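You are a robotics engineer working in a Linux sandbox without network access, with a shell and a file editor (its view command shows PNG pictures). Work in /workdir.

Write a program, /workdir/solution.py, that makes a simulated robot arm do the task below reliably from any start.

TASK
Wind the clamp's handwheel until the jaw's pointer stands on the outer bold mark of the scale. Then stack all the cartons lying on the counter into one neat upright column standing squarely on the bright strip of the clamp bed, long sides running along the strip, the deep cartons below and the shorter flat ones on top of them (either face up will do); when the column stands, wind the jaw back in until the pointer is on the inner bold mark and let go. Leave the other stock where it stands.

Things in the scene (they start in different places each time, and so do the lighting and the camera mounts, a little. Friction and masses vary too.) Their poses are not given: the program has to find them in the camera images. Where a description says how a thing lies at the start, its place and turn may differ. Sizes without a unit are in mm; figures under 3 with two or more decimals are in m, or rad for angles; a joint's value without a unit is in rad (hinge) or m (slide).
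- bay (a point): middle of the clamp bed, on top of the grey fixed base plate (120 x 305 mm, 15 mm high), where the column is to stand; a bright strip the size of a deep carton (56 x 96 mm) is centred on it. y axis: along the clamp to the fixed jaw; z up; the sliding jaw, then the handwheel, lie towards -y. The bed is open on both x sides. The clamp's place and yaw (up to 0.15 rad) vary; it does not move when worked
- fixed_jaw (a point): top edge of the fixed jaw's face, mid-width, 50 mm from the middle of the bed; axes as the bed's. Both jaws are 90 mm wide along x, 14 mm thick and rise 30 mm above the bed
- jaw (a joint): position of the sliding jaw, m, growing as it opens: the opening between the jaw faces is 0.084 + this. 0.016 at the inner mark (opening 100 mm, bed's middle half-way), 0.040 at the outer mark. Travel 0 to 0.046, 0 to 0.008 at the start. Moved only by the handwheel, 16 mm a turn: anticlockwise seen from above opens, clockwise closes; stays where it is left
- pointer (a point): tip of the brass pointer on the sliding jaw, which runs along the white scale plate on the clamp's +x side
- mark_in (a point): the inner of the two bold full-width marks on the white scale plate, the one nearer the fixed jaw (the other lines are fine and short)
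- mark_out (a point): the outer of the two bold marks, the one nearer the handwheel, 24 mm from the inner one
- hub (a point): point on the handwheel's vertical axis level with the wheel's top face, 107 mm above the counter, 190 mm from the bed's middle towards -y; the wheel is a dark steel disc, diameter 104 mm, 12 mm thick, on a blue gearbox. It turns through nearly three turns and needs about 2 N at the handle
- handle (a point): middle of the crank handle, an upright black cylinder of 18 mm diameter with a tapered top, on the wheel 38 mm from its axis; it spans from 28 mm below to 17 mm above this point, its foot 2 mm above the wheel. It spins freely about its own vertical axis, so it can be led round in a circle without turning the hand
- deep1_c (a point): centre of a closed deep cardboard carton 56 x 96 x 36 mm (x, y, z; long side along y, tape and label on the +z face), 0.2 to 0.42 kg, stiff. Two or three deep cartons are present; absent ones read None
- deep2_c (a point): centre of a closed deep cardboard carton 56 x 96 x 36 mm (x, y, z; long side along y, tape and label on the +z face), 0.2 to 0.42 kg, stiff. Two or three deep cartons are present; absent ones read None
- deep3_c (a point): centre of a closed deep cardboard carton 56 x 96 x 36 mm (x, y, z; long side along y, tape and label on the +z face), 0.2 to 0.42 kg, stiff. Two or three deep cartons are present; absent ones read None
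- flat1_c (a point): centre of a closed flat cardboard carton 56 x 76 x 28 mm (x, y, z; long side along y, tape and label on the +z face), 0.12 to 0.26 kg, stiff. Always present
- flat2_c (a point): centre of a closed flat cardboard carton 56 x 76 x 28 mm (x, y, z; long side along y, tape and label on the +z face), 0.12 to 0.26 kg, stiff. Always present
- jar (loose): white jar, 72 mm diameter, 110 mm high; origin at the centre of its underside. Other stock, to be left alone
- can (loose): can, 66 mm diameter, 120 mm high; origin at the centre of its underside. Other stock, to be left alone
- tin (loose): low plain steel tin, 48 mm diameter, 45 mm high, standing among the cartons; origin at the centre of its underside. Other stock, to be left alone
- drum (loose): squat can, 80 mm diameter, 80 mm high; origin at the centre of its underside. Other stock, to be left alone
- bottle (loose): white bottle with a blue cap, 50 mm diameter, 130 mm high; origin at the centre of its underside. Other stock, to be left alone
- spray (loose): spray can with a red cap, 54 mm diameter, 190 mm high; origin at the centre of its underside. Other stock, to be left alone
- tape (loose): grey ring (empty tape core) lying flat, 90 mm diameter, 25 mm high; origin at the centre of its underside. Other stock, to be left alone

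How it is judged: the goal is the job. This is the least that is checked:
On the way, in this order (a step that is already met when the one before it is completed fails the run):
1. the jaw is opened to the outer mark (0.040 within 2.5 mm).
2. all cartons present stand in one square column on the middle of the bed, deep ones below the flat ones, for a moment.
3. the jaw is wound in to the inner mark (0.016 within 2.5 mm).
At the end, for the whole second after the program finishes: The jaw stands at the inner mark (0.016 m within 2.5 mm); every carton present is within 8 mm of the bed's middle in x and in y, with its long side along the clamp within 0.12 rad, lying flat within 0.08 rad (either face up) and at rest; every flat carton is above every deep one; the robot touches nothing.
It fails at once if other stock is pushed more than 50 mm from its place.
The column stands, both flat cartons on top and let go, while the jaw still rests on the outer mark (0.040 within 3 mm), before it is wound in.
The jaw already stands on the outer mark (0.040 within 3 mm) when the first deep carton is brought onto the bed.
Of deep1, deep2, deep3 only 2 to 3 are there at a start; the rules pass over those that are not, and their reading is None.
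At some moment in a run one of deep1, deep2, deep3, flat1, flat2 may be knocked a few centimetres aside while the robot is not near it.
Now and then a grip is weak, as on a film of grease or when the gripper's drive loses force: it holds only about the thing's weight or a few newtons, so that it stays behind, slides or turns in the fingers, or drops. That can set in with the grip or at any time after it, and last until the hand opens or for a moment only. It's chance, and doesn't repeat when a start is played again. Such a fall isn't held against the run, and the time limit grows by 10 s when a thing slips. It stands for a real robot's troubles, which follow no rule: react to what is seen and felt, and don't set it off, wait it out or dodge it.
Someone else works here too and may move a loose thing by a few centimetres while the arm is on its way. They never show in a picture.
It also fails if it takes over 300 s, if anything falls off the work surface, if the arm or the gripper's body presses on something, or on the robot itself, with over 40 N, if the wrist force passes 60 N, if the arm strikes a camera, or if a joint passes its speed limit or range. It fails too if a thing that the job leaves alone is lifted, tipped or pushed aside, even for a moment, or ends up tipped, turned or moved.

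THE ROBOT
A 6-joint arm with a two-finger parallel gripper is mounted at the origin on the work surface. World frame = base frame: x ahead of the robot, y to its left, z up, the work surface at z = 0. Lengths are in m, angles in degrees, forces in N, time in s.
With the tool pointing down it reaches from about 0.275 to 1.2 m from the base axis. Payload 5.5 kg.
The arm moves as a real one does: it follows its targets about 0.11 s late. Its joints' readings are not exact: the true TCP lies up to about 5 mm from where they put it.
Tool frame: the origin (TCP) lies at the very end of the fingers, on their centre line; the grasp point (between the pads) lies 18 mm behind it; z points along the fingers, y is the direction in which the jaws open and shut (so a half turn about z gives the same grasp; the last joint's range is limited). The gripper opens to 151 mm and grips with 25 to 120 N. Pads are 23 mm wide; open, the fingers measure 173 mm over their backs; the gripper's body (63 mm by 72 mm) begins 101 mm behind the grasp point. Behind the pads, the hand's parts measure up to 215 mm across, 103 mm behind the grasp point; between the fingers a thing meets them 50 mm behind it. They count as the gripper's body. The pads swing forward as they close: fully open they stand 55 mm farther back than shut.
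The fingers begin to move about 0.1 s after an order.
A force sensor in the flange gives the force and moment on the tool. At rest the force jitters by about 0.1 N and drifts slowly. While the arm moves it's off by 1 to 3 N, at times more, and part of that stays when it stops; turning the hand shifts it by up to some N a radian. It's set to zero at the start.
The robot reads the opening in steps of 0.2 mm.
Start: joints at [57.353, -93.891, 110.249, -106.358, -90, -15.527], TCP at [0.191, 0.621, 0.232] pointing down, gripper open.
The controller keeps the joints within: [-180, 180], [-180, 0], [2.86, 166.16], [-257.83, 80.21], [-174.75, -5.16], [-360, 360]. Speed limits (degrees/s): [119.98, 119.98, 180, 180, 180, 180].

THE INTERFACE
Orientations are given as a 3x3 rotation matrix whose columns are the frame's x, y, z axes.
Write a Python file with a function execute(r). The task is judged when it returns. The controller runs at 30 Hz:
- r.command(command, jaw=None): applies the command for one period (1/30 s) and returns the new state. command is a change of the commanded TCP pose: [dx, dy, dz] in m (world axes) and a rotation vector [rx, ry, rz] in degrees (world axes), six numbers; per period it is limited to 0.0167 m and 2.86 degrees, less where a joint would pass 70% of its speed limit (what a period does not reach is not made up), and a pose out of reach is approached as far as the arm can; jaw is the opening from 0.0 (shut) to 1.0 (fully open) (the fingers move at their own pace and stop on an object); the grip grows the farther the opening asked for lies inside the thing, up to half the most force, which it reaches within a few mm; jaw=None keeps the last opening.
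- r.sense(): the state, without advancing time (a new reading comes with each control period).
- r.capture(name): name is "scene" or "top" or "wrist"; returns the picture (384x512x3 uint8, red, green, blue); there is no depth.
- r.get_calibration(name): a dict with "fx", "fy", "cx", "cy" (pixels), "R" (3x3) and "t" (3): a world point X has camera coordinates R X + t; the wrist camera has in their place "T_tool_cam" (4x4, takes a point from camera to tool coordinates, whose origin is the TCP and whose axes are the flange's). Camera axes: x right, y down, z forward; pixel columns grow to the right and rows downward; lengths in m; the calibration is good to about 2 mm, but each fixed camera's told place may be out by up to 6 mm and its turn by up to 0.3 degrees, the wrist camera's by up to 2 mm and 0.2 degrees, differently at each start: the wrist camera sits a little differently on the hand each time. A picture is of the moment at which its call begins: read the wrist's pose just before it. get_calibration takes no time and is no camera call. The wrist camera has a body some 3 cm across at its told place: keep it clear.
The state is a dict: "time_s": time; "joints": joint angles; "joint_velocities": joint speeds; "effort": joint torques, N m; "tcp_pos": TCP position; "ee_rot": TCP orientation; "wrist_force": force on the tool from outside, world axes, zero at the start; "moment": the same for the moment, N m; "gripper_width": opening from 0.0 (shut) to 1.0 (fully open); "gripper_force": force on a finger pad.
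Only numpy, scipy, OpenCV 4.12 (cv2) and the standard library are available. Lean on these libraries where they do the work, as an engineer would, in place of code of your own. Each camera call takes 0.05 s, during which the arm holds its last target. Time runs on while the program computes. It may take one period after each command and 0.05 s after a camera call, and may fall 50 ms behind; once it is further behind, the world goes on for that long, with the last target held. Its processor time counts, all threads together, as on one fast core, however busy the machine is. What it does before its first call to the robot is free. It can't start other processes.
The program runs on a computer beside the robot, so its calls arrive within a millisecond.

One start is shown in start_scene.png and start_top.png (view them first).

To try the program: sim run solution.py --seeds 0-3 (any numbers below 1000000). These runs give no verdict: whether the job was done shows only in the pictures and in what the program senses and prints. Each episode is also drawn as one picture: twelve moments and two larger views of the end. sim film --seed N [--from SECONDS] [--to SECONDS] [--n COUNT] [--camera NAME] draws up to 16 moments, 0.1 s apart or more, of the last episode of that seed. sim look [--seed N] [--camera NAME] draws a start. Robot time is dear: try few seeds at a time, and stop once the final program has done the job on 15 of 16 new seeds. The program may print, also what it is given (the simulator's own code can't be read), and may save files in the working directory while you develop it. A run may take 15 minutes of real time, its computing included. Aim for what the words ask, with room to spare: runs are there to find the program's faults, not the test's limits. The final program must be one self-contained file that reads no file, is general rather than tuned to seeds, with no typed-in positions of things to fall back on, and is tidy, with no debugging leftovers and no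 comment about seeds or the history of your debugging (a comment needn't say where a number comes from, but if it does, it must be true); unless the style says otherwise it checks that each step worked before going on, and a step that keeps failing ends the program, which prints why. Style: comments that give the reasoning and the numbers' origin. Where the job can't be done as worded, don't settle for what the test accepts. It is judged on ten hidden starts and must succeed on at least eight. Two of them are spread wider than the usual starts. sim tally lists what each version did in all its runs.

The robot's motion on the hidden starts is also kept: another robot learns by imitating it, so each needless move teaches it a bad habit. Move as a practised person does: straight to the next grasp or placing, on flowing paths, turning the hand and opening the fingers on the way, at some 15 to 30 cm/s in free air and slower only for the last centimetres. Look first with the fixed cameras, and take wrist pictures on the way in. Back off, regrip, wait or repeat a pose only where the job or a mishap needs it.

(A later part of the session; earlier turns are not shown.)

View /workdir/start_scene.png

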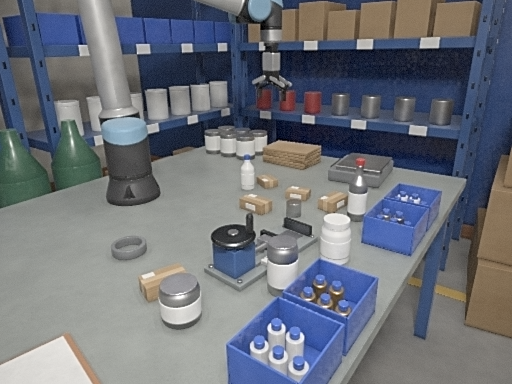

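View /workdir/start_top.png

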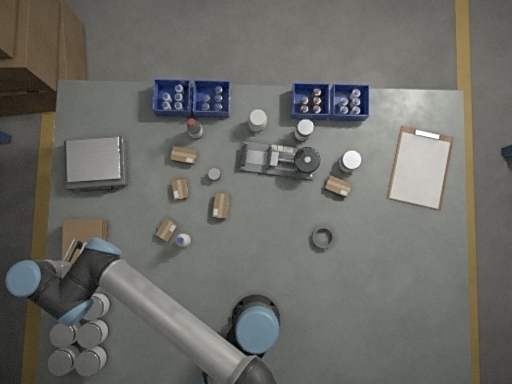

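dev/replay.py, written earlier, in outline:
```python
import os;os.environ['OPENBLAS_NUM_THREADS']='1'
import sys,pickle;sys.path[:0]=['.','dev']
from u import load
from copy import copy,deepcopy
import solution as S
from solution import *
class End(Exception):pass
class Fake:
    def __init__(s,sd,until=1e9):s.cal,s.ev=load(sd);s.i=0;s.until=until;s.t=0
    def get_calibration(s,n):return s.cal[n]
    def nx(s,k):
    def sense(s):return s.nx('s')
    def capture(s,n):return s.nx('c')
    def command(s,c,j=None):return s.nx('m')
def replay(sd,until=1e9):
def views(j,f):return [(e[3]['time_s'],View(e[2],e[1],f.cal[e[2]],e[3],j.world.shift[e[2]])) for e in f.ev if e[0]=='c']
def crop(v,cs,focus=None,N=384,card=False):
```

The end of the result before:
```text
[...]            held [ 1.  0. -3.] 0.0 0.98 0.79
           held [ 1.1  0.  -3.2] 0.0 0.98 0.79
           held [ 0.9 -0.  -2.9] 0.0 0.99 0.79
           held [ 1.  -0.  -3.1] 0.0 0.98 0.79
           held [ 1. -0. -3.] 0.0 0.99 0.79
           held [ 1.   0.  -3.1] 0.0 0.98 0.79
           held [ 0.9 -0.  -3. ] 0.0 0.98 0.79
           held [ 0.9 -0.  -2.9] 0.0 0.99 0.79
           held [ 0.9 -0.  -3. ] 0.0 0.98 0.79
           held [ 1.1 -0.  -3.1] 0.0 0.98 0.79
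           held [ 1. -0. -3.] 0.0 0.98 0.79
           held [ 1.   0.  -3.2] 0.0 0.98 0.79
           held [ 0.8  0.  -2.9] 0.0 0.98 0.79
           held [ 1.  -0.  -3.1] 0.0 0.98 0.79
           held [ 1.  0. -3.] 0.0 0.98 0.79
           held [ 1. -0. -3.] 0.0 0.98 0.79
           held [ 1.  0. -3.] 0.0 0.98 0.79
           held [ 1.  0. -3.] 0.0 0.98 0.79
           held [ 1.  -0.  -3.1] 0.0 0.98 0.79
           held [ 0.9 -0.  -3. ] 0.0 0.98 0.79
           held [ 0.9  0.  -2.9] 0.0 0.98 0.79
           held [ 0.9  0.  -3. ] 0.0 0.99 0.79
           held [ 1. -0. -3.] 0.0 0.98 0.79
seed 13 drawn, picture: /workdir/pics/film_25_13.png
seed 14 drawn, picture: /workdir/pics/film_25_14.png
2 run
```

```bash
cd /workdir; ls dev/logs; a=$(sim film --seed 14 --from 13 --to 22 --n 8 | sed 's/.*: //'); b=$(sim film --seed 13 --from 41 --to 47 --n 8| sed 's/.*: //'); python3 -c "
import cv2,numpy as np;cv2.imwrite('dev/a.png',np.vstack([cv2.imread('$a'),cv2.imread('$b')]))"; python3 - <<'E'
import sys;sys.path.insert(0,'dev')
from replay import *
try:
  cal,ev=load(14)
  for e in [e for e in ev if e[0]=='m' and 13<e[1]['time_s']<21][::5]:s=e[1];print('%.1f'%s['time_s'],s['tcp_pos'].round(3),s['joints'].round(),s['joint_velocities'].round(),s['wrist_force'].round(),round(s['gripper_force']))
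except Exception as e:print(e)
E
```

View /workdir/dev/a.png

```text
s1.pkl
s10.pkl
s11.pkl
s12.pkl
s13.pkl
s14.pkl
s2.pkl
s3.pkl
s4.pkl
s5.pkl
s6.pkl
s7.pkl
s8.pkl
s9.pkl
13.0 [ 0.456 -0.296  0.097] [ -87. -124.  161. -145.  -48.  -65.] [ -5.  23.  14. -29.   3. -13.] [-0.  1. -1.] 0
13.2 [ 0.457 -0.295  0.062] [ -87. -117.  164. -154.  -48.  -65.] [  5.  39.   9. -52.  -1.   5.] [ 1.  1. -0.] 0
13.4 [ 0.463 -0.296  0.046] [ -86. -110.  165. -163.  -48.  -63.] [ 14.  39.   2. -56.  -5.  21.] [-0.  0. -1.] 0
13.6 [ 0.473 -0.299  0.036] [ -83. -103.  165. -173.  -50.  -59.] [ 16.  41.  -1. -54.  -7.  22.] [1. 0. 0.] 0
13.8 [ 0.484 -0.302  0.025] [ -81.  -97.  164. -181.  -51.  -56.] [ 14.  37.  -3. -45.  -5.  16.] [ 0.  0. -0.] 0
13.9 [ 0.492 -0.305  0.016] [ -79.  -92.  164. -187.  -51.  -54.] [  7.  18.  -2. -20.  -3.   8.] [ 1.  1. -1.] 0
14.1 [ 0.495 -0.305  0.014] [ -78.  -91.  164. -188.  -51.  -53.] [ 1.  1. -0. -2. -0.  1.] [ 1.  1. -0.] 0
14.2 [ 0.495 -0.306  0.014] [ -78.  -91.  164. -188.  -51.  -53.] [ 0. -0. -0.  0.  0.  0.] [-2.  2.  4.] 19
14.4 [ 0.495 -0.306  0.015] [ -78.  -91.  164. -188.  -51.  -53.] [-0. -3. -0.  4. -1.  0.] [ 1.  0. -2.] 63
14.6 [ 0.495 -0.305  0.024] [ -78.  -94.  163. -184.  -51.  -53.] [ -0. -40.  -6.  47.   0.  -0.] [-0.  0. -6.] 63
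14.8 [ 0.495 -0.305  0.061] [ -78. -104.  161. -172.  -51.  -53.] [  0. -54. -13.  67.   0.   0.] [ 0.  1. -5.] 63
15.0 [ 0.495 -0.306  0.1  ] [ -78. -112.  159. -161.  -51.  -53.] [ -0. -46. -17.  63.   0.  -0.] [-0.  1. -3.] 63
15.1 [ 0.495 -0.306  0.142] [ -78. -119.  156. -152.  -51.  -53.] [  0. -35. -19.  54.  -0.  -0.] [ 2.  0. -3.] 63
15.3 [ 0.495 -0.305  0.181] [ -78. -124.  152. -143.  -52.  -53.] [ 13. -15. -27.  45. -18.   8.] [ 1.  2. -3.] 63
15.5 [ 0.492 -0.304  0.203] [ -73. -123.  146. -137.  -59.  -50.] [ 43.  19. -42.  39. -58.  26.] [-1.  0. -2.] 63
15.6 [ 0.488 -0.301  0.208] [ -65. -118.  139. -130.  -69.  -45.] [ 46.  34. -46.  45. -61.  29.] [ 1.  1. -3.] 63
15.8 [ 0.484 -0.298  0.208] [ -58. -113.  131. -121.  -79.  -41.] [ 38.  38. -45.  51. -51.  28.] [-0.  2. -3.] 63
16.0 [ 0.48  -0.295  0.209] [ -52. -106.  124. -113.  -86.  -36.] [ 30.  40. -44.  55. -41.  27.] [-1.  1. -3.] 63
16.1 [ 0.476 -0.292  0.209] [ -48.  -99.  117. -103.  -92.  -32.] [ 24.  42. -42.  58. -33.  26.] [-1.  0. -2.] 63
16.3 [ 0.472 -0.29   0.209] [-44. -92. 110. -93. -97. -27.] [ 18.  42. -40.  59. -26.  25.] [-0.  2. -3.] 63
16.5 [ 0.468 -0.287  0.208] [ -42.  -85.  103.  -83. -101.  -23.] [ 14.  43. -37.  59. -20.  25.] [-1.  1. -2.] 63
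16.6 [ 0.464 -0.284  0.205] [ -40.  -78.   98.  -74. -104.  -19.] [  9.  37. -27.  45. -13.  21.] [ 1.  2. -2.] 63
16.8 [ 0.462 -0.283  0.19 ] [ -39.  -74.   95.  -70. -105.  -17.] [ 2. 16. -0.  2. -3.  7.] [-0.  1. -2.] 63
17.0 [ 0.461 -0.282  0.163] [ -39.  -72.   97.  -72. -106.  -16.] [  0.   8.  10. -16.  -0.   1.] [-1.  1. -1.] 63
17.1 [ 0.461 -0.282  0.133] [ -39.  -71.   98.  -75. -106.  -16.] [ -0.   8.   9. -17.  -0.   0.] [-1.  0. -1.] 63
17.3 [ 0.461 -0.282  0.105] [ -39.  -70.  100.  -77. -106.  -16.] [ -0.   7.   8. -15.   0.  -0.] [-1.  1. -3.] 63
17.5 [ 0.461 -0.282  0.083] [ -39.  -68.  101.  -80. -106.  -16.] [  0.   5.   5. -10.   0.   0.] [-1.  1. -3.] 63
17.6 [ 0.461 -0.282  0.068] [ -39.  -68.  101.  -81. -106.  -16.] [ 0.  4.  3. -7.  0. -0.] [-1.  1. -3.] 63
17.8 [ 0.461 -0.282  0.059] [ -39.  -67.  102.  -82. -106.  -16.] [ 0.  2.  1. -4. -0.  0.] [-1.  1. -2.] 63
18.0 [ 0.461 -0.282  0.053] [ -39.  -67.  102.  -82. -106.  -16.] [ 0.  1.  1. -3. -0. -0.] [-1.  1. -2.] 63
18.1 [ 0.461 -0.282  0.05 ] [ -39.  -67.  102.  -83. -106.  -16.] [-0.  1.  0. -1. -0.  0.] [-1.  1. -2.] 63
18.3 [ 0.461 -0.282  0.048] [ -39.  -67.  102.  -83. -106.  -16.] [-0.  1.  0. -1.  0.  0.] [-1.  1. -2.] 63
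18.5 [ 0.461 -0.282  0.047] [ -39.  -67.  102.  -83. -106.  -16.] [-0.  1.  0. -1. -0. -0.] [-0.  1. -2.] 63
18.6 [ 0.461 -0.282  0.045] [ -39.  -66.  102.  -83. -106.  -16.] [ 0.  2. -0. -0. -0. -0.] [0. 1. 2.] 20
18.8 [ 0.461 -0.282  0.043] [ -39.  -66.  102.  -83. -106.  -16.] [ 0.  0. -0.  0.  0. -0.] [-1. -0.  3.] 20
19.0 [ 0.461 -0.282  0.044] [ -39.  -66.  102.  -83. -106.  -16.] [-0. -0. -0.  1.  0. -0.] [-1.  0. -1.] 20
19.2 [ 0.462 -0.282  0.046] [ -39.  -66.  102.  -83. -106.  -16.] [ 0.  4.  1. -3.  0. -0.] [-0. -0. -1.] 63
19.4 [ 0.462 -0.282  0.044] [ -38.  -66.  102.  -83. -106.  -16.] [ 0. -0. -0. -0. -0.  0.] [ 2.  5. 34.] 65
19.5 [ 0.462 -0.282  0.044] [ -38.  -66.  102.  -83. -106.  -16.] [ 0.  0.  0. -0. -0. -0.] [ 2.  5. 33.] 65
19.7 [ 0.462 -0.282  0.044] [ -38.  -66.  102.  -83. -106.  -16.] [ 0. -0.  0. -0.  0. -0.] [ 2.  6. 33.] 65
19.9 [ 0.462 -0.282  0.044] [ -38.  -66.  102.  -83. -106.  -16.] [-0. -0.  0. -0. -0. -0.] [ 1.  4. 23.] 65
20.1 [ 0.463 -0.282  0.044] [ -38.  -66.  102.  -83. -106.  -16.] [ 0.  1. -1.  2. -1.  0.] [ 3.  6. 40.] 66
20.2 [ 0.463 -0.282  0.044] [ -38.  -66.  102.  -83. -106.  -16.] [ 0. -0.  0. -0. -0.  0.] [ 0.  6. 45.] 66
20.4 [ 0.463 -0.282  0.044] [ -38.  -66.  102.  -83. -106.  -16.] [-0. -0. -0.  0.  0.  0.] [-0.  6. 44.] 66
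20.6 [ 0.463 -0.282  0.044] [ -38.  -66.  102.  -83. -106.  -16.] [-0. -0. -0. -0.  0.  0.] [ 0.  6. 44.] 66
20.8 [ 0.462 -0.282  0.046] [ -38.  -66.  102.  -83. -106.  -16.] [-0. -3. -1.  4.  1. -0.] [-2.  1. -4.] 63
20.9 [ 0.463 -0.282  0.044] [ -38.  -66.  102.  -83. -106.  -16.] [ 0.  0. -0.  0. -0. -0.] [ 2.  6. 40.] 66
```

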